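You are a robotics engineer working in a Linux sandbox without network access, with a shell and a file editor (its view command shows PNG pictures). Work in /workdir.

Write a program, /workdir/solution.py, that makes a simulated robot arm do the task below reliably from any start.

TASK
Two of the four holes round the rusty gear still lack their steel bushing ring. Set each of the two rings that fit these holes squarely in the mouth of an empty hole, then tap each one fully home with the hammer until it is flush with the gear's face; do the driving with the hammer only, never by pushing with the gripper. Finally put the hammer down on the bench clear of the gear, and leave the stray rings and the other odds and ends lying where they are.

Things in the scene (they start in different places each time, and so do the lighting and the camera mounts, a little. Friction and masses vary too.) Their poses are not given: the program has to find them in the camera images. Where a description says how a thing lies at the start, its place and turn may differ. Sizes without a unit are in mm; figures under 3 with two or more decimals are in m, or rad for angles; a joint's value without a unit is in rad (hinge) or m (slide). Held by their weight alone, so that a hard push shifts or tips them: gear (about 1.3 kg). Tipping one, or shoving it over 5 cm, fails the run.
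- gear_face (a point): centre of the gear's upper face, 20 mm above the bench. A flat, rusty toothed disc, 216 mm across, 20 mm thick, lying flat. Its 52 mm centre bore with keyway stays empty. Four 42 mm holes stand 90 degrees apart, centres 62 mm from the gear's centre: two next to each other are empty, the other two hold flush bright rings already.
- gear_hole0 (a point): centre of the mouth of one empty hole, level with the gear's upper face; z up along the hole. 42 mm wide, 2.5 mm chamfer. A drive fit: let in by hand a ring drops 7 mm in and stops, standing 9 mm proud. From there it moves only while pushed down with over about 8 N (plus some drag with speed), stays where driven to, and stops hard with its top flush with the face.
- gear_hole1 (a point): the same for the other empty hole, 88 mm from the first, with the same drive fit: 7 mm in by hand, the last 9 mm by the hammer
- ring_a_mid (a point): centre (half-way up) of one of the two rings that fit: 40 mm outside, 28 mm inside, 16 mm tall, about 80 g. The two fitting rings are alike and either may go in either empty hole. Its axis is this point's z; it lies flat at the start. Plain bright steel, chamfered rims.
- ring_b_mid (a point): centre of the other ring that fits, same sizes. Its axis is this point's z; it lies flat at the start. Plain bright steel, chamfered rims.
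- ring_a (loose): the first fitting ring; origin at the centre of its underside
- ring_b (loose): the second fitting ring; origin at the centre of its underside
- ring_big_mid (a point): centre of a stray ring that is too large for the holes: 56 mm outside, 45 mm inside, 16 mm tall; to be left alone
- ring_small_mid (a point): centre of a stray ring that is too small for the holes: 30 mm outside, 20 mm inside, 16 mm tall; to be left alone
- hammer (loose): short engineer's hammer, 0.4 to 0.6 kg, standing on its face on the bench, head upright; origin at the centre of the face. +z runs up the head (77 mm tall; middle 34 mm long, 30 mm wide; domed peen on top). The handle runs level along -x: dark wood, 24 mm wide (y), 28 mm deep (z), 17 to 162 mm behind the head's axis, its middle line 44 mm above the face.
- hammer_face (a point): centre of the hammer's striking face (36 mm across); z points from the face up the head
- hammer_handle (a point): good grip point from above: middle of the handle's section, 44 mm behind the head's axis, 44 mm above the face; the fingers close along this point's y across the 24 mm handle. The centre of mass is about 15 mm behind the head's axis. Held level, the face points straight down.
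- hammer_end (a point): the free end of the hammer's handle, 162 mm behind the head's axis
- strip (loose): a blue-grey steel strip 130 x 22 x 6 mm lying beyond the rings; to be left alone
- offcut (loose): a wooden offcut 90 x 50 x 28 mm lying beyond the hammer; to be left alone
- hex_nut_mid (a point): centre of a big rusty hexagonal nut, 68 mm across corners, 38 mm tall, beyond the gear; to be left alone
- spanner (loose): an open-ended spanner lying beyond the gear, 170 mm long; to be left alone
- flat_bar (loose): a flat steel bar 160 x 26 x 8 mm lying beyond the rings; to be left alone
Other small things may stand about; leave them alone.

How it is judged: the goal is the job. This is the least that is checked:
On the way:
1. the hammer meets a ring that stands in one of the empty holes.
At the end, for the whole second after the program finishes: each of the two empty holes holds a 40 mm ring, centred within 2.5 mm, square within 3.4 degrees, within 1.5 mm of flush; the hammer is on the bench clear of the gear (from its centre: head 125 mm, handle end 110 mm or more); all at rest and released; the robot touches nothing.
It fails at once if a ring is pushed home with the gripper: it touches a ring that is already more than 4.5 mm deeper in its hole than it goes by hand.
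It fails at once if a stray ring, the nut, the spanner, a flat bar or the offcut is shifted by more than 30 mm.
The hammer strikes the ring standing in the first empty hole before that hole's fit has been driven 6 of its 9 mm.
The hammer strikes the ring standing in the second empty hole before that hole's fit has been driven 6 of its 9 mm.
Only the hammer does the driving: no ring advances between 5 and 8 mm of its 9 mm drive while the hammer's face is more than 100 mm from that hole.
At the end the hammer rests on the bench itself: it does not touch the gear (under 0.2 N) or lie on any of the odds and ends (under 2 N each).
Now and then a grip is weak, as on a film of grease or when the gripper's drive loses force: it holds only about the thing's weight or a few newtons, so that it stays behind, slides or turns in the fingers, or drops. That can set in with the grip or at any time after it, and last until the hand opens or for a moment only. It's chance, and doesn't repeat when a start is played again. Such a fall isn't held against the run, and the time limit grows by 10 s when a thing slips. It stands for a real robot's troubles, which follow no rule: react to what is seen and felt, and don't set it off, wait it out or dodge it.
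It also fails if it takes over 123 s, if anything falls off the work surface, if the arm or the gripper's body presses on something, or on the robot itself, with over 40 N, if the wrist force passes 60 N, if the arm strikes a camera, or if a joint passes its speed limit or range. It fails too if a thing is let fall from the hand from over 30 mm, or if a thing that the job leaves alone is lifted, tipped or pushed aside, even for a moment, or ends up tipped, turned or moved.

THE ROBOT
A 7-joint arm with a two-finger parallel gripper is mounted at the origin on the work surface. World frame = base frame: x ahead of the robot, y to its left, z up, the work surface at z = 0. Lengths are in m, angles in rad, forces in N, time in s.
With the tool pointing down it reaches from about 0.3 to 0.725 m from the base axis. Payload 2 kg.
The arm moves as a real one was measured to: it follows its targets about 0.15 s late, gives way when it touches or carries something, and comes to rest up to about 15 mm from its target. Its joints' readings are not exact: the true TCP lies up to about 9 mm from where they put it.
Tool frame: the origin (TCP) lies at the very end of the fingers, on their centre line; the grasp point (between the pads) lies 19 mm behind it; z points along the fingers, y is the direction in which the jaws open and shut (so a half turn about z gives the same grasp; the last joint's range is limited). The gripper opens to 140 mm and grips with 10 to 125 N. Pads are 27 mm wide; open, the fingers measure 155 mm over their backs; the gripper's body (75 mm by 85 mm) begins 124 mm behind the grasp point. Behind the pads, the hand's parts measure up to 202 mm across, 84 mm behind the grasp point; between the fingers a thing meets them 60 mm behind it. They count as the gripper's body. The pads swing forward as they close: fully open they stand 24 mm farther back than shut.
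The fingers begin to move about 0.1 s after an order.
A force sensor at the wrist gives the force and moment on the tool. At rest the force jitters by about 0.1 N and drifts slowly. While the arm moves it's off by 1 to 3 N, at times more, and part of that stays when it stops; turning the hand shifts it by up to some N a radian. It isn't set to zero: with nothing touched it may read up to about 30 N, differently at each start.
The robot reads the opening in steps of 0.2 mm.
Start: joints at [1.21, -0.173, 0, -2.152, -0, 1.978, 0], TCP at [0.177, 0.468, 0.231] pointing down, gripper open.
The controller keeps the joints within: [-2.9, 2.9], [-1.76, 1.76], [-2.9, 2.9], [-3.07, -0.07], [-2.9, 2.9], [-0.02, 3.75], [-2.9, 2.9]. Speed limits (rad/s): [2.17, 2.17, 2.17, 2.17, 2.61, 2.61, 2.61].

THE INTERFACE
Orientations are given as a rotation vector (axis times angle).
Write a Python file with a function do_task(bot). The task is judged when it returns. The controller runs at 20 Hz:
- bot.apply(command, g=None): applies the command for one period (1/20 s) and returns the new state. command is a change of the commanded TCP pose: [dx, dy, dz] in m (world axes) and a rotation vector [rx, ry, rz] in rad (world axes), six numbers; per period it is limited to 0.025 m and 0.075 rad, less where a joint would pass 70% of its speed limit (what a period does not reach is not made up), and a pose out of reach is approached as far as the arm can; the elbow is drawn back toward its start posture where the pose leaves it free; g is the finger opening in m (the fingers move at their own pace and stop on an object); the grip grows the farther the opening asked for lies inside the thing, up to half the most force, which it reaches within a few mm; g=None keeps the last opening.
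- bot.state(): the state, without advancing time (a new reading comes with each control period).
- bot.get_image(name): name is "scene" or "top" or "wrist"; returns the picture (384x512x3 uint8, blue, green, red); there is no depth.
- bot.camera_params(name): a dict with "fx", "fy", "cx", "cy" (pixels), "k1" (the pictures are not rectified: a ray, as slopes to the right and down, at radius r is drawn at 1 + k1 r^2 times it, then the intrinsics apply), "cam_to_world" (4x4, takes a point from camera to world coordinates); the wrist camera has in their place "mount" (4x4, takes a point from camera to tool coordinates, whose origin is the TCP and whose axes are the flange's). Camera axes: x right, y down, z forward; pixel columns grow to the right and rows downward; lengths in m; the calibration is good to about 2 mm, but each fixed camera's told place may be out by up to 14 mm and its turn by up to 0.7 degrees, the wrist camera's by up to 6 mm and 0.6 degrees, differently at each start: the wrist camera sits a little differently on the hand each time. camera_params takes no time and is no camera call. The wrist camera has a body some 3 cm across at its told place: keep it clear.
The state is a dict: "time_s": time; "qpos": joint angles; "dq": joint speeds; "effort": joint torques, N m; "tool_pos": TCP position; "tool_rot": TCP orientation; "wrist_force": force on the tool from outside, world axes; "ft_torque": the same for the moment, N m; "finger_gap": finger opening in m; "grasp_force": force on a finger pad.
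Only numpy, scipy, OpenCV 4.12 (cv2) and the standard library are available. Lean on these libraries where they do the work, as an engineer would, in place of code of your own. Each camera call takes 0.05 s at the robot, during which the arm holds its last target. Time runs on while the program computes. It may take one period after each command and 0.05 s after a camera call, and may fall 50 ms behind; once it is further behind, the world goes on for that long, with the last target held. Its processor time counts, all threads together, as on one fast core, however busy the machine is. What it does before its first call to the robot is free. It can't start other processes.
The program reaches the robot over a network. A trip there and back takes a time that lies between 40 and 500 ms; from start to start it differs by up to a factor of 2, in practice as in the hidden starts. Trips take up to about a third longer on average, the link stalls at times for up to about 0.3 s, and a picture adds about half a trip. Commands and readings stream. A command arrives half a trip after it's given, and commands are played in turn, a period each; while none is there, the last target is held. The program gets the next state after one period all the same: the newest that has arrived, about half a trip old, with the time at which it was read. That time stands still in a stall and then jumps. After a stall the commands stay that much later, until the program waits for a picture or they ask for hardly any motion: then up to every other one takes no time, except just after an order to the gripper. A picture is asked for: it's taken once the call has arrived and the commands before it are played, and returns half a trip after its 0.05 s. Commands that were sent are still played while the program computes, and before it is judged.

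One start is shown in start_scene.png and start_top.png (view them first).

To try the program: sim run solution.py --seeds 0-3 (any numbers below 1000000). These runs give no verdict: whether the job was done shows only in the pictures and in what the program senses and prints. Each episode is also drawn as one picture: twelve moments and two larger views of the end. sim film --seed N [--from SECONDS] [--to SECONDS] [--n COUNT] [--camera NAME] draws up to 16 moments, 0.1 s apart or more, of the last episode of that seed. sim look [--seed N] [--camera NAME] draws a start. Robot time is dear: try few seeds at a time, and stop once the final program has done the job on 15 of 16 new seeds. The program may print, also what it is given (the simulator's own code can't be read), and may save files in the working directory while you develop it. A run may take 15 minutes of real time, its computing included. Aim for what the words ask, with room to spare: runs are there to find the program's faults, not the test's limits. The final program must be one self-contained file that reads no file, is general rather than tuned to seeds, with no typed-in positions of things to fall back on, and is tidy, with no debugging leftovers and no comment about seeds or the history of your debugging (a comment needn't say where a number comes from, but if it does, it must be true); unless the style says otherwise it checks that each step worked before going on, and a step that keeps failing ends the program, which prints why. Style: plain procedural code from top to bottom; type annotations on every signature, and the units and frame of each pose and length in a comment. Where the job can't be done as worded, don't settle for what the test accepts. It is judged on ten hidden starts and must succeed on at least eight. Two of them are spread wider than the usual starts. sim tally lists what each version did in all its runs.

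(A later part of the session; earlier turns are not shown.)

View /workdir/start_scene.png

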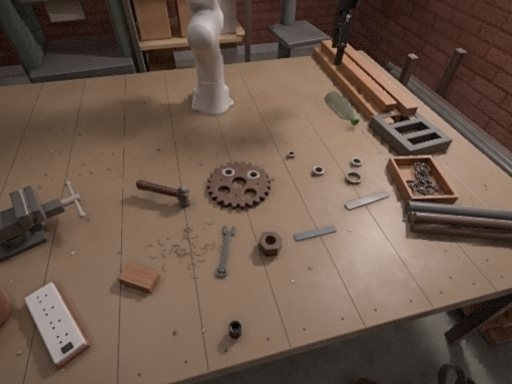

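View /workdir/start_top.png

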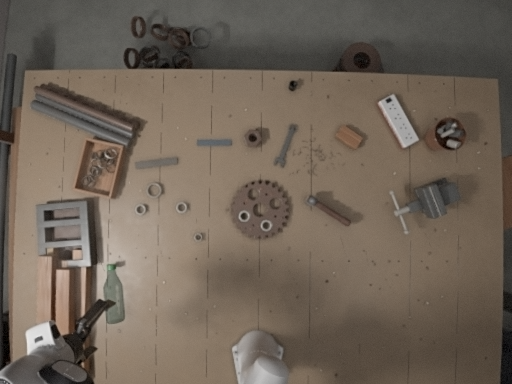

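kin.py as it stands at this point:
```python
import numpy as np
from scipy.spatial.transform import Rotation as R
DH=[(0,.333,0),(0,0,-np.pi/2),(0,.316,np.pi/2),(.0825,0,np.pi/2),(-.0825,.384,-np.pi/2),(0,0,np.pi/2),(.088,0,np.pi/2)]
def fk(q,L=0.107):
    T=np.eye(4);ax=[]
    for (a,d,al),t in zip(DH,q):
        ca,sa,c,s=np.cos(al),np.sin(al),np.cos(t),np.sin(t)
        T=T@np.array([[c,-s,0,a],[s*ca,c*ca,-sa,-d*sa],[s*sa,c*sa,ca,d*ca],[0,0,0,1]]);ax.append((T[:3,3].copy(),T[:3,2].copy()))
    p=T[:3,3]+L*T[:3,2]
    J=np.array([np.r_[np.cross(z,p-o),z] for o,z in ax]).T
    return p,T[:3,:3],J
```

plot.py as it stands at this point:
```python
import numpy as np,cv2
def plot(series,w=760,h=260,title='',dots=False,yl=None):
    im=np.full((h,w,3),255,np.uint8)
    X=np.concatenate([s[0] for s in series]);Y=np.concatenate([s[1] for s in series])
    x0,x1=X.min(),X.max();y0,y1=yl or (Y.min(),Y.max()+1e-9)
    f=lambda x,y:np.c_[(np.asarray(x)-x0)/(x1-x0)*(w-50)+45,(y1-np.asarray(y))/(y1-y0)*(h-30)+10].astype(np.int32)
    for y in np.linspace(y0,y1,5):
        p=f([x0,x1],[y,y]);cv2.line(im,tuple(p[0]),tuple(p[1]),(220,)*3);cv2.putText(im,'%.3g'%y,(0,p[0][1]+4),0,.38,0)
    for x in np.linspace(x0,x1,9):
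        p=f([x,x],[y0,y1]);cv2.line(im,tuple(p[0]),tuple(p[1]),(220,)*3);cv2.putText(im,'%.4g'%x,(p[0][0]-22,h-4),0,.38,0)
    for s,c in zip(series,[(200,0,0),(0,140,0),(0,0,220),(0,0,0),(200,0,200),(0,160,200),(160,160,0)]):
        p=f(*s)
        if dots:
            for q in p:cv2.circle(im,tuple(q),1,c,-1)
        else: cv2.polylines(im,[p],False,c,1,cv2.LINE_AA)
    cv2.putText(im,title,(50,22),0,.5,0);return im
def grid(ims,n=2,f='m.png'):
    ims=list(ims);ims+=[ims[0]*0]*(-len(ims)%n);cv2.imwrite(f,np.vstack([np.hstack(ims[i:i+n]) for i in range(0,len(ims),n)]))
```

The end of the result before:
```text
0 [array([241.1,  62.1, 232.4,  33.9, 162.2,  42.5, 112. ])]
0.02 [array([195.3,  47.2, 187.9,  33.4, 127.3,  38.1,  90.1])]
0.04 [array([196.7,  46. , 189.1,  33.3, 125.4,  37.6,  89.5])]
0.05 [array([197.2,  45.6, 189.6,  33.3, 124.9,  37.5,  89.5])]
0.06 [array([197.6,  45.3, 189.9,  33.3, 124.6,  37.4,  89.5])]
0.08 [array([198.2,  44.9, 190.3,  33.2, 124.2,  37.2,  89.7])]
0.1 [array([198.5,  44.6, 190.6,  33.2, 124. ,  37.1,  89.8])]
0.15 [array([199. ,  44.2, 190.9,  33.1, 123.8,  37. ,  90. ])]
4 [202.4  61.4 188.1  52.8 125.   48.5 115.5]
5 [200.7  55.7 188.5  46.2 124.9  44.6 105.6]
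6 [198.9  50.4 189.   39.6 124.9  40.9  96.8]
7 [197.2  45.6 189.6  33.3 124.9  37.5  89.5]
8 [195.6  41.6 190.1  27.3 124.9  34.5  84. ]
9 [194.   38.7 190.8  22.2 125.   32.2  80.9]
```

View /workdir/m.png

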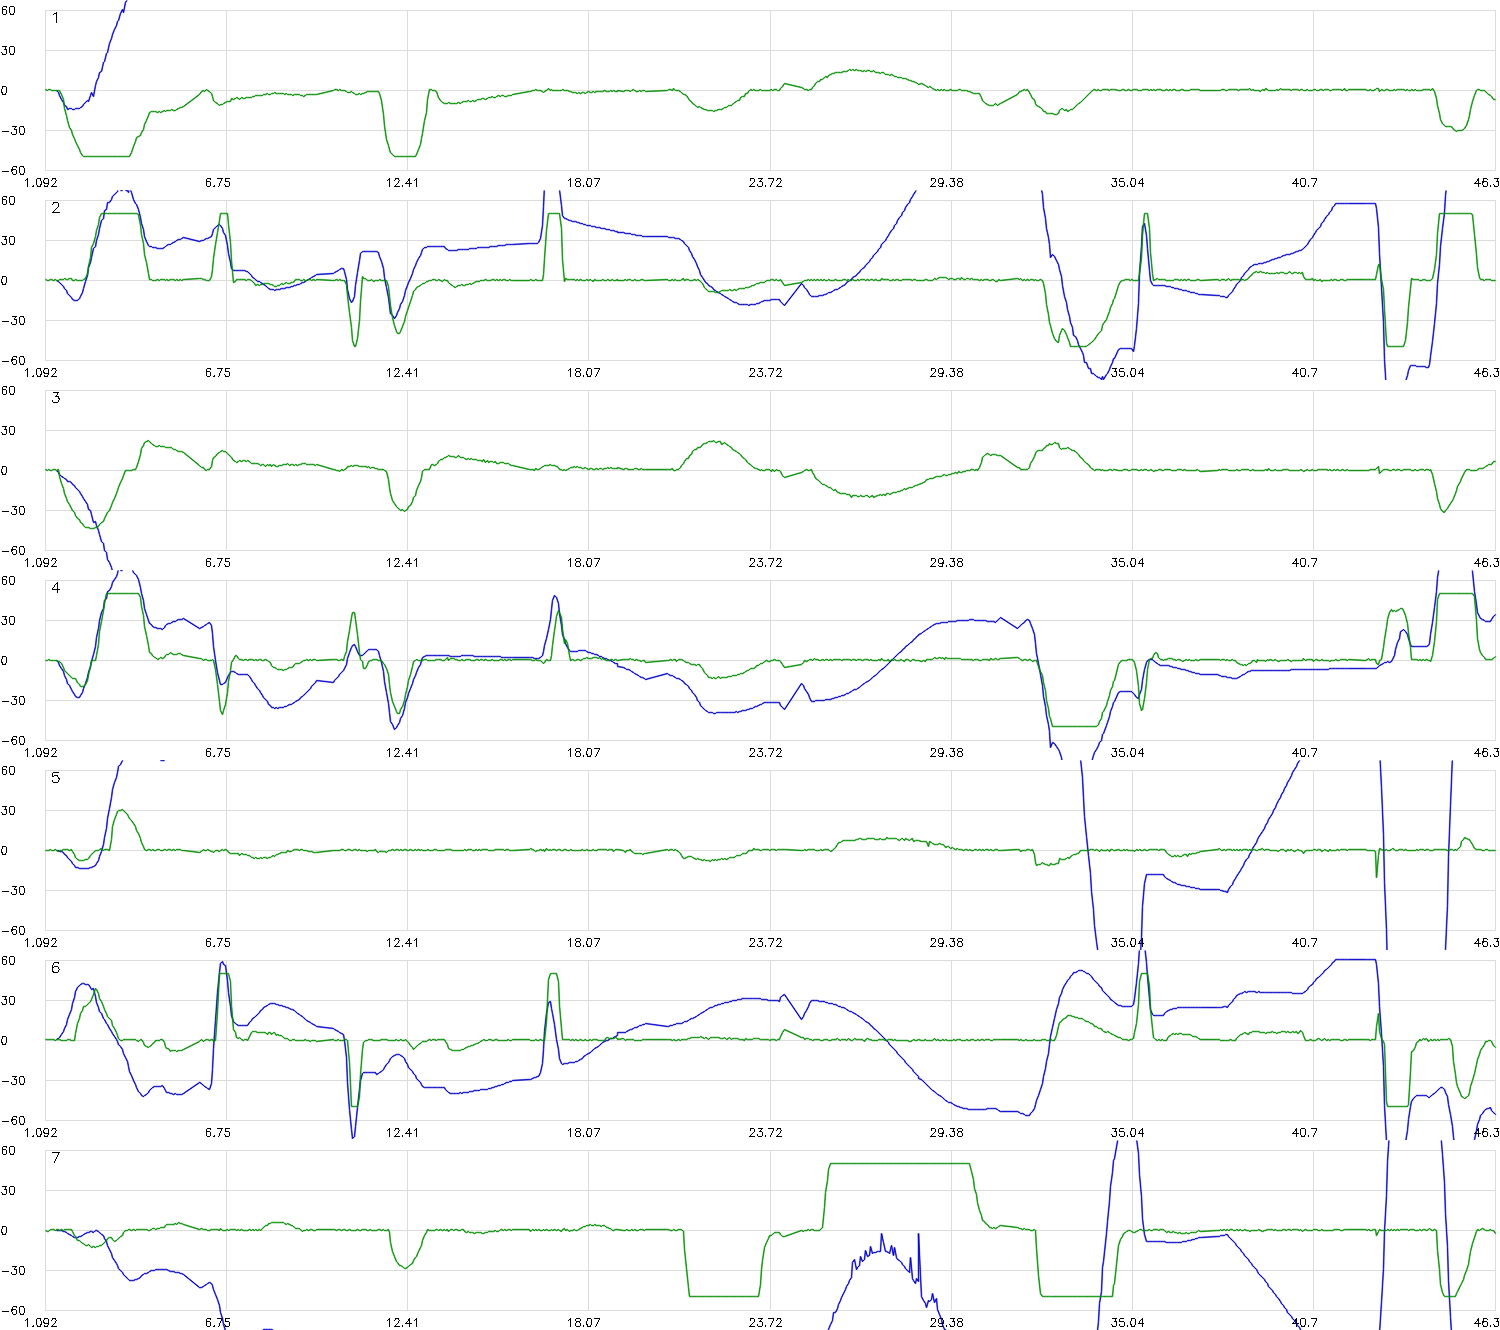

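```bash
cd /workdir; cat > ident.py <<'E'
import pickle
from kin import *;from plot import *
c,l,p=pickle.load(open('d/ex2_322517.pkl','rb'))
t=np.array([x[2]['time_s'] for x in l]);Q=np.array([x[2]['qpos'] for x in l]);DQ=np.array([x[2]['dq'] for x in l])
q0=np.array([1.21,-0.1733,0,-2.1523,0,1.9782,0])
def emu(k,w):
    q=q0.copy();o=[];tp=t[0]
    for (a,b,s,_) in l:
        for it in range(2):
            P,M,J=fk(q,.3509);e=np.r_[a-P,(R.from_rotvec(b)*R.from_matrix(M).inv()).as_rotvec()]
            Ji=np.linalg.pinv(J);q=q+Ji@e+((np.eye(7)-Ji@J)@((q0-q)*w)*k if it==0 else 0)
        o.append(q)
    return np.array(o)
def aligned(C,lag):
    tt=t.copy()
    return np.array([np.interp(t-lag,tt,C[:,j]) for j in range(7)]).T
best=None
for w in ([0,0,1,0,0,0,0],[0,1,1,1,1,1,0],[0,0,1,0,1,0,0]):
  for k in (.02,.04,.05,.06,.08,.1):
    C=emu(k,np.array(w));e=np.std(aligned(C,.4)-Q,0);print(w,k,np.round(e*1e3,1))
    if best is None or e[2]<best[0]:best=(e[2],C)
C=best[1]
for lag in (.3,.35,.4,.45,.5):print(lag,np.round(np.std(aligned(C,lag)-Q,0)*1e3,1))
E=aligned(C,.42)-Q
grid([plot([(t,E[:,j]*1e3),(t,np.clip(DQ[:,j]*200,-50,50))],title=str(j+1),yl=(-60,60),w=1500,h=190) for j in range(7)],1)
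print(np.c_[t,Q][::25].round(3))
E
python ident.py
```

View /workdir/m.png

```text
[0, 0, 1, 0, 0, 0, 0] 0.02 [28.6 23.2 30.2 26.5 23.8 29.1 36.2]
[0, 0, 1, 0, 0, 0, 0] 0.04 [12.9 22.8 14.1 26.4 16.6 28.8 34.9]
[0, 0, 1, 0, 0, 0, 0] 0.05 [21.1 22.7 23.3 26.4 17.8 28.8 35.6]
[0, 0, 1, 0, 0, 0, 0] 0.06 [28.9 22.6 31.7 26.4 19.4 28.7 36.6]
[0, 0, 1, 0, 0, 0, 0] 0.08 [40.6 22.5 44.4 26.4 22.2 28.7 38.7]
[0, 0, 1, 0, 0, 0, 0] 0.1 [48.7 22.4 53.1 26.4 24.3 28.6 40.5]
[0, 1, 1, 1, 1, 1, 0] 0.02 [16.5 23.1 17.5 26.5 19.4 29.  34.9]
[0, 1, 1, 1, 1, 1, 0] 0.04 [22.9 22.8 25.2 26.4 18.8 28.8 35.9]
[0, 1, 1, 1, 1, 1, 0] 0.05 [32.1 22.7 35.2 26.4 20.8 28.7 37.3]
[0, 1, 1, 1, 1, 1, 0] 0.06 [39.3 22.6 43.  26.4 22.5 28.7 38.7]
[0, 1, 1, 1, 1, 1, 0] 0.08 [49.4 22.5 53.9 26.4 25.  28.6 41. ]
[0, 1, 1, 1, 1, 1, 0] 0.1 [56.1 22.4 61.  26.4 26.6 28.6 42.7]
[0, 0, 1, 0, 1, 0, 0] 0.02 [21.  23.2 22.1 26.5 21.  29.1 35.2]
[0, 0, 1, 0, 1, 0, 0] 0.04 [18.9 22.8 20.7 26.4 17.8 28.8 35.2]
[0, 0, 1, 0, 1, 0, 0] 0.05 [28.2 22.7 30.9 26.4 19.6 28.8 36.5]
[0, 0, 1, 0, 1, 0, 0] 0.06 [35.7 22.6 39.1 26.4 21.4 28.7 37.8]
[0, 0, 1, 0, 1, 0, 0] 0.08 [46.6 22.5 50.7 26.4 24.1 28.7 40. ]
[0, 0, 1, 0, 1, 0, 0] 0.1 [53.8 22.4 58.4 26.4 25.9 28.6 41.8]
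0.3 [17.7 35.1 18.3 38.9 18.2 35.8 63.4]
0.35 [15.  28.8 16.1 32.5 17.4 32.1 49. ]
0.4 [12.9 22.8 14.1 26.4 16.6 28.8 34.9]
0.45 [11.8 17.7 12.5 21.1 15.9 26.3 21.8]
0.5 [12.1 14.5 11.5 17.3 15.3 24.8 13.8]
[[ 1.0920e+00  1.2100e+00 -1.7300e-01 -0.0000e+00 -2.1520e+00 -0.0000e+00
   1.9780e+00  0.0000e+00]
 [ 2.3580e+00  1.0870e+00 -1.7300e-01 -1.1500e-01 -2.2050e+00 -1.3000e-02
   2.0070e+00 -1.5000e-02]
 [ 3.6080e+00  6.9800e-01  1.8000e-01 -3.0200e-01 -1.9570e+00  4.0000e-02
   2.1260e+00 -7.0000e-02]
 [ 4.8580e+00  5.1600e-01  3.5300e-01 -2.2400e-01 -1.7590e+00  8.8000e-02
   2.1180e+00 -6.6000e-02]
 [ 6.5750e+00  4.3600e-01  3.9700e-01 -1.3800e-01 -1.7560e+00  7.7000e-02
   2.1160e+00 -4.2000e-02]
 [ 7.8250e+00  3.9500e-01  4.7700e-01 -8.9000e-02 -1.7990e+00  5.7000e-02
   2.2680e+00 -4.2000e-02]
 [ 9.0750e+00  3.7500e-01  4.6100e-01 -6.6000e-02 -1.8250e+00  3.9000e-02
   2.2860e+00 -1.9000e-02]
 [ 1.0800e+01  3.5700e-01  4.1200e-01 -4.6000e-02 -1.7820e+00  3.0000e-02
   2.2190e+00 -1.9000e-02]
 [ 1.2050e+01  2.6000e-01  3.5500e-01 -6.4000e-02 -1.8150e+00  2.7000e-02
   2.1730e+00 -3.4000e-02]
 [ 1.3300e+01  2.6000e-02  2.7000e-01 -1.5500e-01 -1.8840e+00  2.7000e-02
   2.1630e+00 -1.3300e-01]
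 [ 1.4550e+01 -2.9000e-02  2.5500e-01 -1.0000e-01 -1.8830e+00  2.7000e-02
   2.1350e+00 -1.3600e-01]
 [ 1.6258e+01 -6.9000e-02  2.5400e-01 -5.8000e-02 -1.8830e+00  2.7000e-02
   2.1330e+00 -1.4100e-01]
 [ 1.7508e+01 -7.1000e-02  4.4300e-01 -4.9000e-02 -1.8240e+00  2.7000e-02
   2.2590e+00 -1.4100e-01]
 [ 1.8750e+01 -8.0000e-02  4.4300e-01 -4.1000e-02 -1.8190e+00  2.7000e-02
   2.2610e+00 -1.2700e-01]
 [ 2.0617e+01 -8.5000e-02  4.4300e-01 -3.4000e-02 -1.8250e+00  1.3000e-02
   2.2660e+00 -1.2700e-01]
 [ 2.1867e+01 -1.3300e-01  4.3400e-01  3.2000e-02 -1.8480e+00 -1.7000e-02
   2.2730e+00 -4.9800e-01]
 [ 2.3117e+01 -1.9700e-01  3.8700e-01  1.3100e-01 -1.9210e+00 -5.1000e-02
   2.2800e+00 -1.3890e+00]
 [ 2.4867e+01 -1.7900e-01  3.6100e-01  1.1100e-01 -1.9560e+00 -5.1000e-02
   2.3080e+00 -1.5370e+00]
 [ 2.6117e+01 -1.2400e-01  3.6100e-01  4.4000e-02 -1.9560e+00 -4.0000e-02
   2.3090e+00 -1.3070e+00]
 [ 2.7367e+01 -3.7000e-02  3.6100e-01 -7.8000e-02 -1.9560e+00  1.0000e-02
   2.3090e+00 -4.6400e-01]
 [ 2.8617e+01  1.1000e-02  3.6100e-01 -1.6500e-01 -1.9560e+00  5.8000e-02
   2.3090e+00  5.2300e-01]
 [ 2.9867e+01  1.3000e-02  3.6600e-01 -1.8800e-01 -1.9510e+00  7.4000e-02
   2.3090e+00  1.1840e+00]
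 [ 3.1608e+01 -5.0000e-02  3.7200e-01 -1.2800e-01 -1.9390e+00  7.4000e-02
   2.3090e+00  1.2820e+00]
 [ 3.2867e+01 -1.2300e-01  2.7100e-01 -4.7000e-02 -2.0850e+00  2.9000e-02
   2.3210e+00  9.1700e-01]
 [ 3.4117e+01 -1.7000e-01 -2.0000e-02  4.0000e-03 -2.4680e+00  1.6000e-02
   2.4120e+00 -4.0000e-03]
 [ 3.5358e+01 -1.7000e-01 -6.2000e-02  4.0000e-03 -2.5530e+00  1.6000e-02
   2.4690e+00 -1.5900e-01]
 [ 3.6617e+01 -1.7000e-01  2.0000e-03  4.0000e-03 -2.5670e+00  6.0000e-03
   2.5620e+00 -1.6400e-01]
 [ 3.8350e+01 -1.7000e-01  2.0000e-03  3.0000e-03 -2.5670e+00 -3.0000e-03
   2.5720e+00 -1.7000e-01]
 [ 3.9600e+01 -1.7000e-01  2.6000e-02  3.0000e-03 -2.5760e+00 -4.0000e-03
   2.6060e+00 -1.7000e-01]
 [ 4.0842e+01 -1.7000e-01  4.7000e-02  3.0000e-03 -2.5780e+00 -4.0000e-03
   2.6280e+00 -1.7000e-01]
 [ 4.2558e+01 -1.7000e-01  4.7000e-02  3.0000e-03 -2.5790e+00 -5.0000e-03
   2.6300e+00 -1.7000e-01]
 [ 4.3817e+01 -1.7000e-01 -2.6500e-01  2.0000e-03 -2.4440e+00 -5.0000e-03
   2.1940e+00 -1.7000e-01]
 [ 4.5067e+01 -2.3500e-01 -6.0000e-03 -7.6000e-02 -2.1540e+00 -5.0000e-03
   2.1870e+00 -2.9000e-01]
 [ 4.6317e+01 -3.2200e-01  3.2900e-01 -8.7000e-02 -1.7060e+00  1.0000e-02
   2.0490e+00 -3.9800e-01]]
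```

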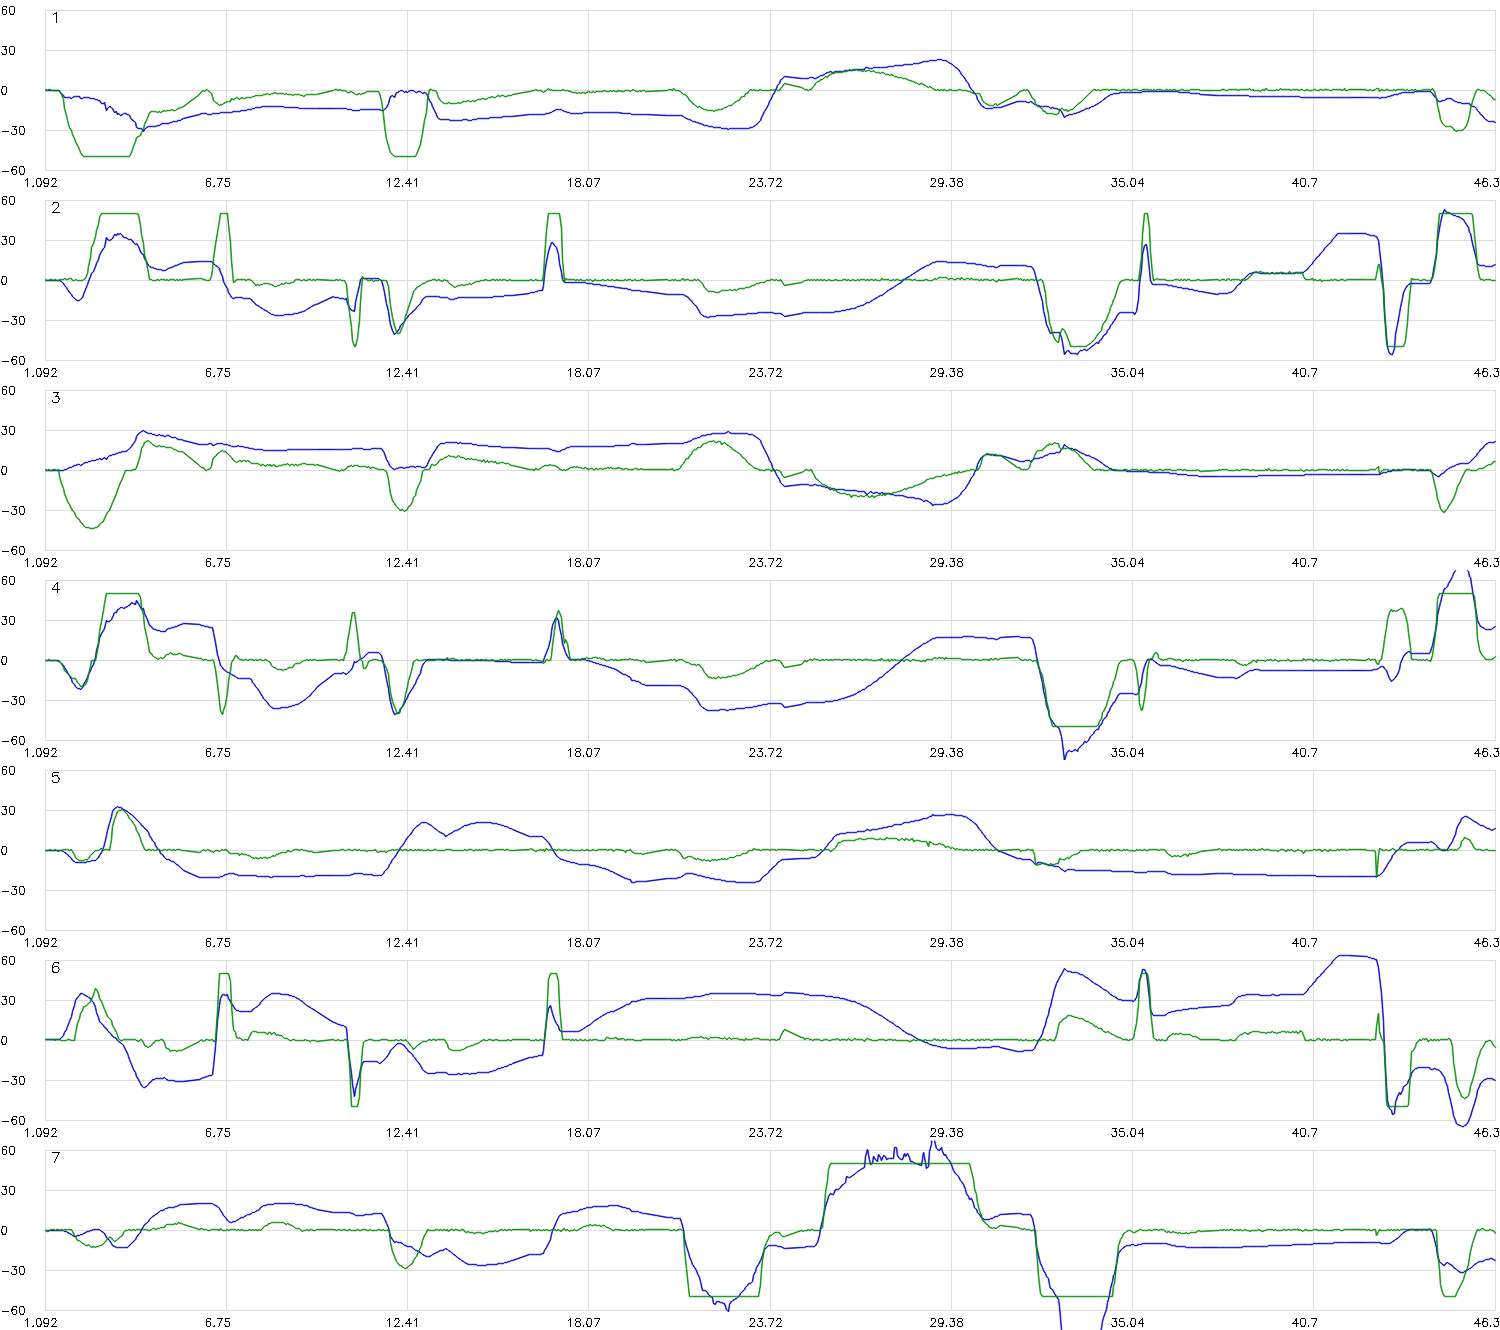

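```bash
cd /workdir; cat >> ident.py <<'E'
from scipy.optimize import least_squares
EF=np.array([x[2]['effort'] for x in l])
print(np.c_[t,EF][(t>37.5)&(t<42)][::4].round(2))
C=emu(.036,np.array([0,0,1,0,0,0,0]));E=aligned(C,.5)-Q
Kq=np.array([40,30,50,25,35,25,10.]);ims=[]
for L,kx in((0.107,750),(0.107,400)):
  T=[]
  for q,e in zip(Q,E):
    J=fk(q,L)[2];T.append((J.T@np.diag([kx]*3+[15]*3)@J+np.diag(Kq))@e)
  T=np.array(T);m=(np.abs(DQ).max(1)<0.15)&~((t>40.2)&(t<43))
  ims+=[plot([(DQ[m,j],T[m,j])],dots=True,title=f'{j+1} {kx}',w=380,h=300) for j in range(7)];ims.append(ims[0]*0)
grid(ims,4)
E
python ident.py | tail -45
```

View /workdir/m.png

```text
 [ 3.1608e+01 -5.0000e-02  3.7200e-01 -1.2800e-01 -1.9390e+00  7.4000e-02
   2.3090e+00  1.2820e+00]
 [ 3.2867e+01 -1.2300e-01  2.7100e-01 -4.7000e-02 -2.0850e+00  2.9000e-02
   2.3210e+00  9.1700e-01]
 [ 3.4117e+01 -1.7000e-01 -2.0000e-02  4.0000e-03 -2.4680e+00  1.6000e-02
   2.4120e+00 -4.0000e-03]
 [ 3.5358e+01 -1.7000e-01 -6.2000e-02  4.0000e-03 -2.5530e+00  1.6000e-02
   2.4690e+00 -1.5900e-01]
 [ 3.6617e+01 -1.7000e-01  2.0000e-03  4.0000e-03 -2.5670e+00  6.0000e-03
   2.5620e+00 -1.6400e-01]
 [ 3.8350e+01 -1.7000e-01  2.0000e-03  3.0000e-03 -2.5670e+00 -3.0000e-03
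   2.5720e+00 -1.7000e-01]
 [ 3.9600e+01 -1.7000e-01  2.6000e-02  3.0000e-03 -2.5760e+00 -4.0000e-03
   2.6060e+00 -1.7000e-01]
 [ 4.0842e+01 -1.7000e-01  4.7000e-02  3.0000e-03 -2.5780e+00 -4.0000e-03
   2.6280e+00 -1.7000e-01]
 [ 4.2558e+01 -1.7000e-01  4.7000e-02  3.0000e-03 -2.5790e+00 -5.0000e-03
   2.6300e+00 -1.7000e-01]
 [ 4.3817e+01 -1.7000e-01 -2.6500e-01  2.0000e-03 -2.4440e+00 -5.0000e-03
   2.1940e+00 -1.7000e-01]
 [ 4.5067e+01 -2.3500e-01 -6.0000e-03 -7.6000e-02 -2.1540e+00 -5.0000e-03
   2.1870e+00 -2.9000e-01]
 [ 4.6317e+01 -3.2200e-01  3.2900e-01 -8.7000e-02 -1.7060e+00  1.0000e-02
   2.0490e+00 -3.9800e-01]]
[[ 37.7   -1.18 -27.58  -1.05  18.79  -0.55   3.5   -0.37]
 [ 37.9   -1.16 -27.61  -0.95  18.83  -0.5    3.5   -0.31]
 [ 38.1   -1.09 -27.27  -1.04  18.42  -0.51   3.58  -0.39]
 [ 38.3   -1.15 -26.46  -1.02  18.2   -0.53   3.59  -0.36]
 [ 38.5   -1.19 -25.91  -1.06  18.25  -0.58   3.61  -0.29]
 [ 38.7   -1.15 -25.6   -1.06  18.2   -0.46   3.52  -0.33]
 [ 38.9   -1.13 -25.76  -0.94  18.    -0.51   3.55  -0.39]
 [ 39.1   -1.14 -25.91  -0.96  17.93  -0.51   3.56  -0.31]
 [ 39.3   -1.16 -26.1   -0.91  17.9   -0.52   3.62  -0.34]
 [ 39.5   -1.08 -26.18  -0.93  17.82  -0.57   3.6   -0.33]
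 [ 39.7   -1.09 -26.15  -1.07  17.7   -0.65   3.59  -0.27]
 [ 39.89  -1.12 -26.19  -1.06  17.59  -0.57   3.6   -0.25]
 [ 40.1   -1.11 -26.34  -0.97  17.48  -0.54   3.64  -0.37]
 [ 40.3   -1.12 -26.44  -1.    17.45  -0.53   3.61  -0.25]
 [ 40.49  -1.06 -25.71  -0.95  17.    -0.55   3.62  -0.38]
 [ 40.7   -1.11 -24.86  -1.03  16.41  -0.61   3.7   -0.31]
 [ 40.9   -1.08 -24.08  -0.99  16.    -0.57   3.67  -0.38]
 [ 41.1   -1.14 -23.26  -1.03  15.54  -0.64   3.61  -0.25]
 [ 41.3   -1.05 -22.43  -1.07  14.97  -0.58   3.74  -0.25]
 [ 41.5   -1.06 -21.97  -1.1   14.77  -0.62   3.71  -0.33]
 [ 41.7   -1.16 -22.03  -1.09  14.89  -0.57   3.69  -0.36]]
```

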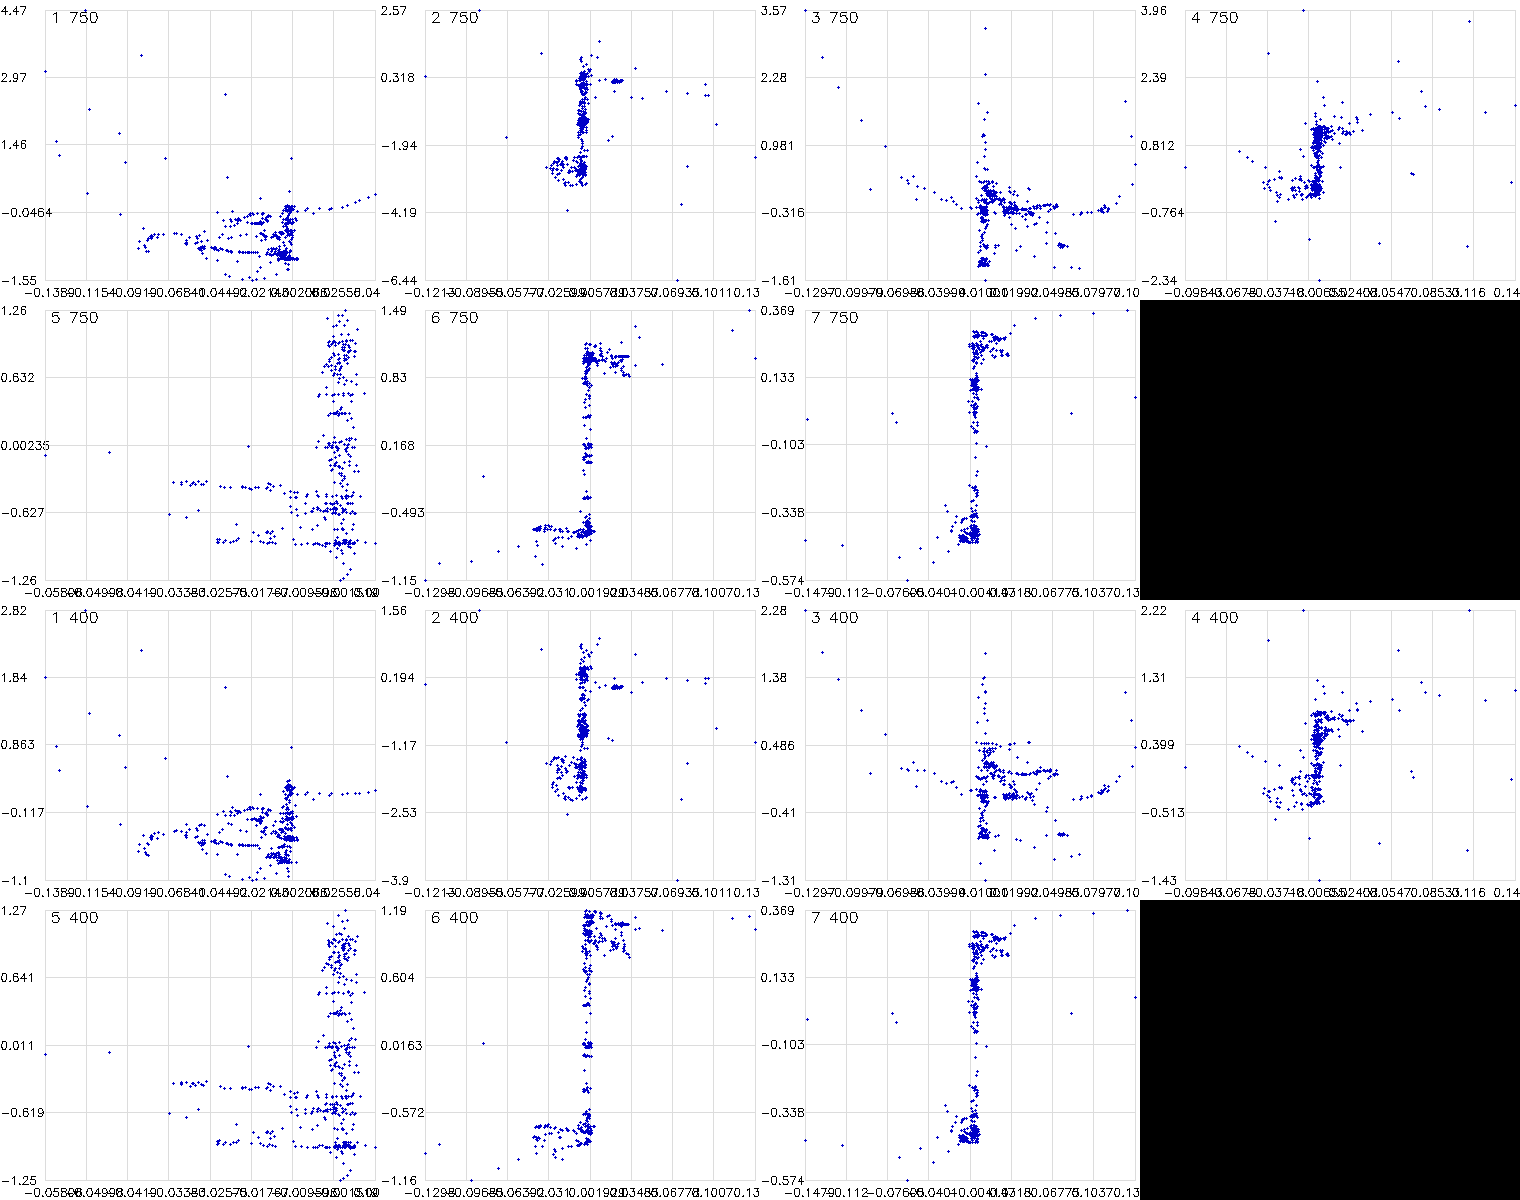

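```bash
cd /workdir; which gcc cc g++; cat > armsim.py <<'E'
import numpy as np,pickle
from kin import *
q0=np.array([1.21,-0.1733,0,-2.1523,0,1.9782,0])
def frames(q):
    T=np.eye(4);o=[]
    for (a,d,al),t in zip(DH,q):
        ca,sa,c,s=np.cos(al),np.sin(al),np.cos(t),np.sin(t)
        T=T@np.array([[c,-s,0,a],[s*ca,c*ca,-sa,-d*sa],[s*sa,c*sa,ca,d*ca],[0,0,0,1]]);o.append(T)
    return np.array(o)
MS=[4.97,.65,3.23,3.59,1.23,1.67,2.2];CM=np.array([[0,0,-.05],[0,-.03,0],[.028,.039,-.067],[-.053,.104,.027],[-.012,.041,-.038],[.06,-.014,-.01],[0,0,.13]])
def mass(q):
    F=frames(q);M=np.eye(7)*0.1;z=F[:,:3,2];o=F[:,:3,3]
    for i in range(7):
        c=F[i,:3,:3]@CM[i]+o[i];Jv=np.cross(z,c-o).T;Jv[:,i+1:]=0;Jw=z.T.copy();Jw[:,i+1:]=0
        M+=MS[i]*Jv.T@Jv+0.012*Jw.T@Jw
    return M
def ik(q,p,rot,k=.036):
    for it in range(2):
        P,M,J=fk(q,.3509);e=np.r_[p-P,(rot*R.from_matrix(M).inv()).as_rotvec()]
        Ji=np.linalg.pinv(J);q=q+Ji@e+((np.eye(7)-Ji@J)[:,2]*(-q[2])*k if it==0 else 0)
    return q
P0=dict(kx=750,kr=15,kq=np.array([40,30,50,25,35,25,10.]),dx=37,dr=2,dq=np.array([4,6,5,5,3,2,1.]),f=np.array([.5,1.5,.6,.7,.7,.85,.33]),b=np.array([-.5,-1.2,-.6,.45,0,.15,-.08]))
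def advance(q,v,qc,P,M,J,h,ext=0,n=1):
    K=J.T@np.diag([P['kx']]*3+[P['kr']]*3)@J+np.diag(P['kq']);D=J.T@np.diag([P['dx']]*3+[P['dr']]*3)@J+np.diag(P['dq'])
    A=M/h+D+K*h*.5;Al=A.tolist();f=P['f'].tolist()
    for _ in range(n):
        r=(M@v/h+K@(qc-q)-P['b']+ext).tolist();w=v.tolist()
        for it in range(12):
            for j in range(7):
                a=Al[j];x=r[j]-(a[0]*w[0]+a[1]*w[1]+a[2]*w[2]+a[3]*w[3]+a[4]*w[4]+a[5]*w[5]+a[6]*w[6])+a[j]*w[j]
                w[j]=(x-f[j])/a[j] if x>f[j] else ((x+f[j])/a[j] if x<-f[j] else 0.)
        v=np.array(w);q=q+v*h
    return q,v
E
cat > fit.py <<'E'
from armsim import *
from scipy.optimize import least_squares
from multiprocessing import Pool
from plot import *
data=[]
for fn in ('d/ex1.pkl','d/ex2_322517.pkl'):
    c,l,p=pickle.load(open(fn,'rb'))
    t=np.array([x[2]['time_s'] for x in l]);Q=np.array([x[2]['qpos'] for x in l])
    # program clock: smooth version of the reading times
    tt=t.copy()
    for i in range(len(t)-2,-1,-1): tt[i]=max(tt[i],tt[i+1]-.05) if tt[i+1]-tt[i]<.3 else tt[i]
    ts=np.arange(t[0],min(t[-1],40.2),.025);Qs=np.array([np.interp(ts,t,Q[:,j]) for j in range(7)]).T
    data.append((l,t,ts,Qs,[mass(q) for q in Qs],[fk(q,.107)[2] for q in Qs],[fk(q,.3509)[2] for q in Qs]))
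from functools import lru_cache
@lru_cache(None)
def cmds(k,n):
    q=q0;o=[]
    for a,b,s,_ in data[n][0]: q=ik(q,a,R.from_rotvec(b),k);o.append(q)
    return np.array(o)
def unpack(x): return dict(P0,kx=750*x[0],kr=15*x[1],kq=P0['kq']*x[2],dx=37*x[3],dr=2*x[3],dq=P0['dq']*x[4],f=x[5:12],b=x[12:19])
def res(x):
    P=unpack(x);out=[]
    for n,(l,t,ts,Qs,Ms,Js,Jt) in enumerate(data):
        C=cmds(x[21]/20,n);C=np.array([np.interp(ts-x[19+n],t,C[:,j]) for j in range(7)]).T
        q=Qs[0];v=np.zeros(7);o=[];V=np.linalg.norm(np.gradient(Qs,axis=0),axis=1)*40
        for i in range(len(ts)):
            d=q-Qs[i];o.append(np.r_[Jt[i][:3]@d*1e3,d*2e2]/(1+V[i]*5));q,v=advance(q,v,C[i],P,Ms[i],Js[i],.025)
        out.append(np.array(o))
    return np.vstack(out).ravel()
x=np.r_[1,1,1,1,1,P0['f'],P0['b'],.2,.33,.72]
with Pool(4) as pool:
    def jac(x):
        r=pool.map(res,[x]+[x+.02*e for e in np.eye(len(x))]);return (np.array(r[1:])-r[0]).T/.02
    s=least_squares(res,x,jac,loss='soft_l1',max_nfev=14,verbose=1)
np.set_printoptions(precision=2,suppress=True);print(unpack(s.x),s.x[19:]);r=s.fun.reshape(-1,10);print(r.std(0),res(x).reshape(-1,10).std(0))
pickle.dump(unpack(s.x),open('d/arm.pkl','wb'))
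E
OMP_NUM_THREADS=1 OPENBLAS_NUM_THREADS=1 python fit.py
```

```text
which: no gcc in (/usr/local/sbin:/usr/local/bin:/usr/sbin:/usr/bin:/sbin:/bin)
which: no cc in (/usr/local/sbin:/usr/local/bin:/usr/sbin:/usr/bin:/sbin:/bin)
which: no g++ in (/usr/local/sbin:/usr/local/bin:/usr/sbin:/usr/bin:/sbin:/bin)
Traceback (most recent call last):
  File "/workdir/fit.py", line 34, in <module>
    s=least_squares(res,x,jac,loss='soft_l1',max_nfev=14,verbose=1)
  File "/workdir/fit.py", line 24, in res
    C=cmds(x[21]/20,n);C=np.array([np.interp(ts-x[19+n],t,C[:,j]) for j in range(7)]).T
  File "/workdir/fit.py", line 18, in cmds
    for a,b,s,_ in data[n][0]: q=ik(q,a,R.from_rotvec(b),k);o.append(q)
        ^^^^^^^
ValueError: not enough values to unpack (expected 4, got 3)
```

```bash
cd /workdir; sed -i 's/for a,b,s,_ in data/for a,b,*_ in data/' fit.py; time OMP_NUM_THREADS=1 OPENBLAS_NUM_THREADS=1 python fit.py
```

```text
The maximum number of function evaluations is exceeded.
Function evaluations 14, initial cost 5.6823e+03, final cost 2.1877e+03, first-order optimality 2.04e+01.
{'kx': np.float64(840.9974081747182), 'kr': np.float64(13.255978303610151), 'kq': array([44.53, 33.4 , 55.66, 27.83, 38.96, 27.83, 11.13]), 'dx': np.float64(32.14140644947595), 'dr': np.float64(1.7373733215932947), 'dq': array([4.99, 7.48, 6.24, 6.24, 3.74, 2.49, 1.25]), 'f': array([0.85, 1.73, 0.78, 0.89, 0.96, 0.89, 0.36]), 'b': array([-0.72, -1.34, -0.33,  0.35,  0.05,  0.17, -0.05])} [0.28 0.35 0.81]
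[0.26 0.27 0.23 0.99 0.15 1.03 0.17 0.33 0.15 0.35] [0.88 1.24 0.85 1.15 0.34 1.16 0.39 0.84 0.41 0.77]

real	0m25.227s
user	0m54.912s
sys	0m0.132s
```

```bash
cd /workdir; cat > fake.py <<'E'
from armsim import *
class Bot:
    def __init__(s,seed,trip=None,pert=.12):
        r=np.random.default_rng(seed);s.P=dict(pickle.load(open('d/arm.pkl','rb')))
        s.P['f']=s.P['f']*(1+pert*r.normal(size=7));s.P['b']=s.P['b']+s.P['f']*pert*r.normal(size=7)
        s.d=int(round((trip or r.uniform(.2,.45))*20));s.q=q0.copy();s.v=np.zeros(7);s.qc=q0.copy()
        s.p,M,_=fk(q0,.3509);s.r=R.from_matrix(M);s.h=[];s.t=0;s.rec();s.load=0
    def rec(s):
        p,M,J=fk(s.q,.3509);s.h.append(dict(time_s=s.t,qpos=s.q,dq=s.v,tool_pos=p,tool_rot=R.from_matrix(M).as_rotvec(),wrist_force=np.zeros(3),ft_torque=np.zeros(3),finger_gap=.14))
    def state(s): return s.h[max(0,len(s.h)-1-s.d)]
    def apply(s,c,g=None):
        assert np.linalg.norm(c[:3])<.0251 and np.linalg.norm(c[3:])<.0751,c
        s.p=s.p+c[:3];s.r=R.from_rotvec(c[3:])*s.r;qc=ik(s.qc,s.p,s.r,.04);M=mass(s.q);J=fk(s.q,.107)[2]
        for k in (.5,1): s.q,s.v=advance(s.q,s.v,s.qc+(qc-s.qc)*k,s.P,M,J,.025,ext=-s.load*fk(s.q,.35)[2][2])
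        s.qc=qc;s.t+=.05;s.rec();return s.state()
E
cat > ctl.py <<'E'
from fake import *
import sys
KX=np.diag([840.]*3+[13.3]*3);KQ=np.diag([44.5,33.4,55.7,27.8,39,27.8,11.1])
F=np.array([.85,1.73,.78,.89,.96,.89,.36]);B=np.array([-.72,-1.34,-.33,.35,.05,.17,-.05])
down=lambda a:R.from_euler('z',a)*R.from_euler('x',np.pi)
def run(a):
    seed,(fs,eps,gs,ki,kr,wait)=a
    bot=Bot(seed);s=bot.state();S=dict(p=s['tool_pos'],r=R.from_rotvec(s['tool_rot']),s=np.zeros(7),trim=np.zeros(6));S['cp']=S['p'];S['cr']=S['r']
    def tick(p,r,w=0):
        s=bot.state();q=s['qpos'];J=fk(q,.3509)[2];Jf=fk(q,.107)[2];Ji=np.linalg.pinv(J)
        tw=np.r_[p-S['p'],(r*S['r'].inv()).as_rotvec()];S['p'],S['r']=p,r
        e=np.r_[p-s['tool_pos'],(r*R.from_rotvec(s['tool_rot']).inv()).as_rotvec()]*w
        dq=Ji@(tw+gs*.05*e)-(np.eye(7)-Ji@J)[:,2]*q[2]*.04
        S['s']=np.clip(S['s']+dq/eps,-1,1)
        S['trim']=S['trim']+e*.05*np.r_[[ki]*3,[kr]*3]
        off=J@np.linalg.solve(Jf.T@KX@Jf+KQ,B+fs*F*S['s'])+S['trim']
        d=np.r_[p+off[:3]-S['cp'],(R.from_rotvec(off[3:])*r*S['cr'].inv()).as_rotvec()]
        d[:3]/=max(1,np.linalg.norm(d[:3])/.025);d[3:]/=max(1,np.linalg.norm(d[3:])/.075)
        S['cp']=S['cp']+d[:3];S['cr']=R.from_rotvec(d[3:])*S['cr'];bot.apply(d)
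    def move(p,r,v,w=0):
        p0,r0=S['p'],S['r'];rv=(r*r0.inv()).as_rotvec();n=int(max(np.linalg.norm(p-p0)/v,np.linalg.norm(rv)/1.)*20*1.3)+10
        for u in np.linspace(0,1,n+1)[1:]:
            u=u**3*(10-15*u+6*u*u) if MJ else u*u*(3-2*u);tick(p0+(p-p0)*u,R.from_rotvec(rv*u)*r0,w)
    def err():
        s=bot.h[-1];return np.linalg.norm((s['tool_pos']-S['p'])[:2])*1e3,abs(s['tool_pos']-S['p'])[2]*1e3,np.linalg.norm((R.from_rotvec(s['tool_rot'])*S['r'].inv()).as_rotvec()[:2])*1e3
    rg=np.random.default_rng(seed);o=[]
    for k in range(4):
        p=np.array([rg.uniform(.4,.66),rg.uniform(-.25,.25),.1]);r=down(rg.uniform(-1,1));S['trim']*=.5
        move(p,r,.3);move(p+[rg.uniform(-.04,.04),rg.uniform(-.04,.04),-.06],r,.2);row=[]
        for i in range(41):
            tick(S['p'],r,float(i>=wait))
            if i in(8,20,30,40):row+=err()
        move(S['p']-[0,0,.02],r,.03,np.array([1,1,0,1,1,1]));row+=err()
        for i in range(8):tick(S['p'],r)
        row+=err();o.append(row);move(p,r,.2)
    return o
MJ=0
if __name__=='__main__':
    from multiprocessing import Pool
    np.set_printoptions(precision=1,suppress=True,linewidth=200)
    with Pool(4) as pool:
      for par in eval(sys.argv[1]):
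        o=np.vstack(pool.map(run,[(s,par) for s in range(8)]));print(par,'\n   ',*np.sqrt((o**2).mean(0)).reshape(-1,3),'\n   ',*o.max(0).reshape(-1,3))
E
export OMP_NUM_THREADS=1 OPENBLAS_NUM_THREADS=1; time python ctl.py "[(0,1,0,1.5,1.5,10),(.9,.002,0,0,0,10),(.9,.002,3,0,0,10),(.9,.002,3,.7,.3,10),(.9,.001,3,1,0,10),(.75,.001,3,1,0,10),(.75,.001,3,1,.7,10),(.9,.004,3,1,0.3,10),(.9,.002,0,1.2,0.3,10)]"
```

```text
(0, 1, 0, 1.5, 1.5, 10) 
    [ 4.4  1.6 13.5] [2.5 1.4 7.7] [1.7 0.5 6. ] [1.6 0.7 5. ] [2.1 2.  5.5] [2.  1.9 5.1] 
    [ 7.2  3.5 21.8] [ 4.3  2.9 13.1] [ 3.5  1.  14. ] [ 3.3  1.8 10.6] [ 4.7  5.7 16.5] [ 4.3  5.5 14.5]
(0.9, 0.002, 0, 0, 0, 10) 
    [1.7 1.6 4.8] [1.6 1.6 4.6] [1.6 1.5 4.5] [1.6 1.4 4.5] [1.4 0.6 4. ] [1.3 0.7 3.8] 
    [ 4.1  3.3 12.1] [ 3.9  3.3 12.1] [ 3.8  3.3 12.1] [ 3.7  3.3 12.1] [ 3.   1.3 10.7] [ 3.   1.5 10.7]
(0.9, 0.002, 3, 0, 0, 10) 
    [1.7 1.6 4.8] [1.2 0.6 3.7] [1.1 0.5 3.5] [1.1 0.6 3.5] [1.  0.6 3. ] [1.  0.6 2.9] 
    [ 4.1  3.3 12.1] [2.5 1.2 7.2] [2.3 0.9 7.1] [2.2 1.1 7. ] [1.9 1.2 6.3] [1.8 1.4 6.2]
(0.9, 0.002, 3, 0.7, 0.3, 10) 
    [1.7 1.4 4.7] [1.2 0.7 3.5] [1.  0.7 3. ] [0.8 0.5 2.7] [0.7 0.7 2.1] [0.6 0.7 1.7] 
    [ 4.2  3.2 12.1] [2.4 2.2 7.2] [1.9 1.9 6.4] [1.5 1.  5.3] [1.5 1.4 4.8] [1.1 1.3 4. ]
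(0.9, 0.001, 3, 1, 0, 10) 
    [1.8 1.4 5. ] [1.3 0.9 3.8] [1.1 0.5 3.5] [0.8 0.4 3.2] [1.  0.8 2.7] [0.7 0.8 2.6] 
    [ 4.1  3.2 12. ] [2.2 2.3 7.4] [2.5 1.3 7.3] [1.7 0.9 7. ] [3.  1.6 6.1] [2.4 1.6 6.1]
(0.75, 0.001, 3, 1, 0, 10) 
    [1.8 1.1 6.1] [1.1 0.5 4.3] [0.9 0.4 4.1] [0.7 0.3 4. ] [0.8 1.1 5. ] [0.6 1.  4.6] 
    [ 4.   2.5 13.4] [2.3 1.6 7.9] [1.9 1.1 7.6] [1.7 0.9 7.7] [1.8 2.  8.9] [1.5 1.8 8.8]
(0.75, 0.001, 3, 1, 0.7, 10) 
    [1.9 1.1 6.6] [1.2 0.6 4.1] [0.9 0.4 3.2] [0.7 0.3 2.6] [0.7 1.1 2.8] [0.6 1.  2.3] 
    [ 4.9  2.5 19.7] [2.2 1.6 8. ] [2.  1.1 5.7] [1.7 0.9 5.1] [1.7 2.  5.7] [1.4 1.9 4.6]
(0.9, 0.004, 3, 1, 0.3, 10) 
    [1.8 1.4 5.1] [1.4 1.  3.8] [1.2 1.  3.3] [1.1 0.7 2.9] [0.8 1.  2.1] [0.6 0.9 1.6] 
    [ 4.2  3.1 14.8] [2.4 2.7 7.6] [2.3 2.6 5.9] [2.5 1.5 5.1] [1.7 2.1 4.5] [1.5 1.9 3.6]
(0.9, 0.002, 0, 1.2, 0.3, 10) 
    [1.9 1.4 4.8] [1.4 1.2 4.7] [1.2 1.  4.6] [1.3 0.8 4.5] [1.9 2.  3.1] [1.7 2.  2.7] 
    [ 4.3  3.1 12.3] [ 3.   3.1 12.3] [ 3.1  3.  12.3] [ 3.9  1.8 11.2] [6.5 5.1 9. ] [6.  5.2 9. ]

real	0m25.061s
user	1m36.343s
sys	0m0.089s
```

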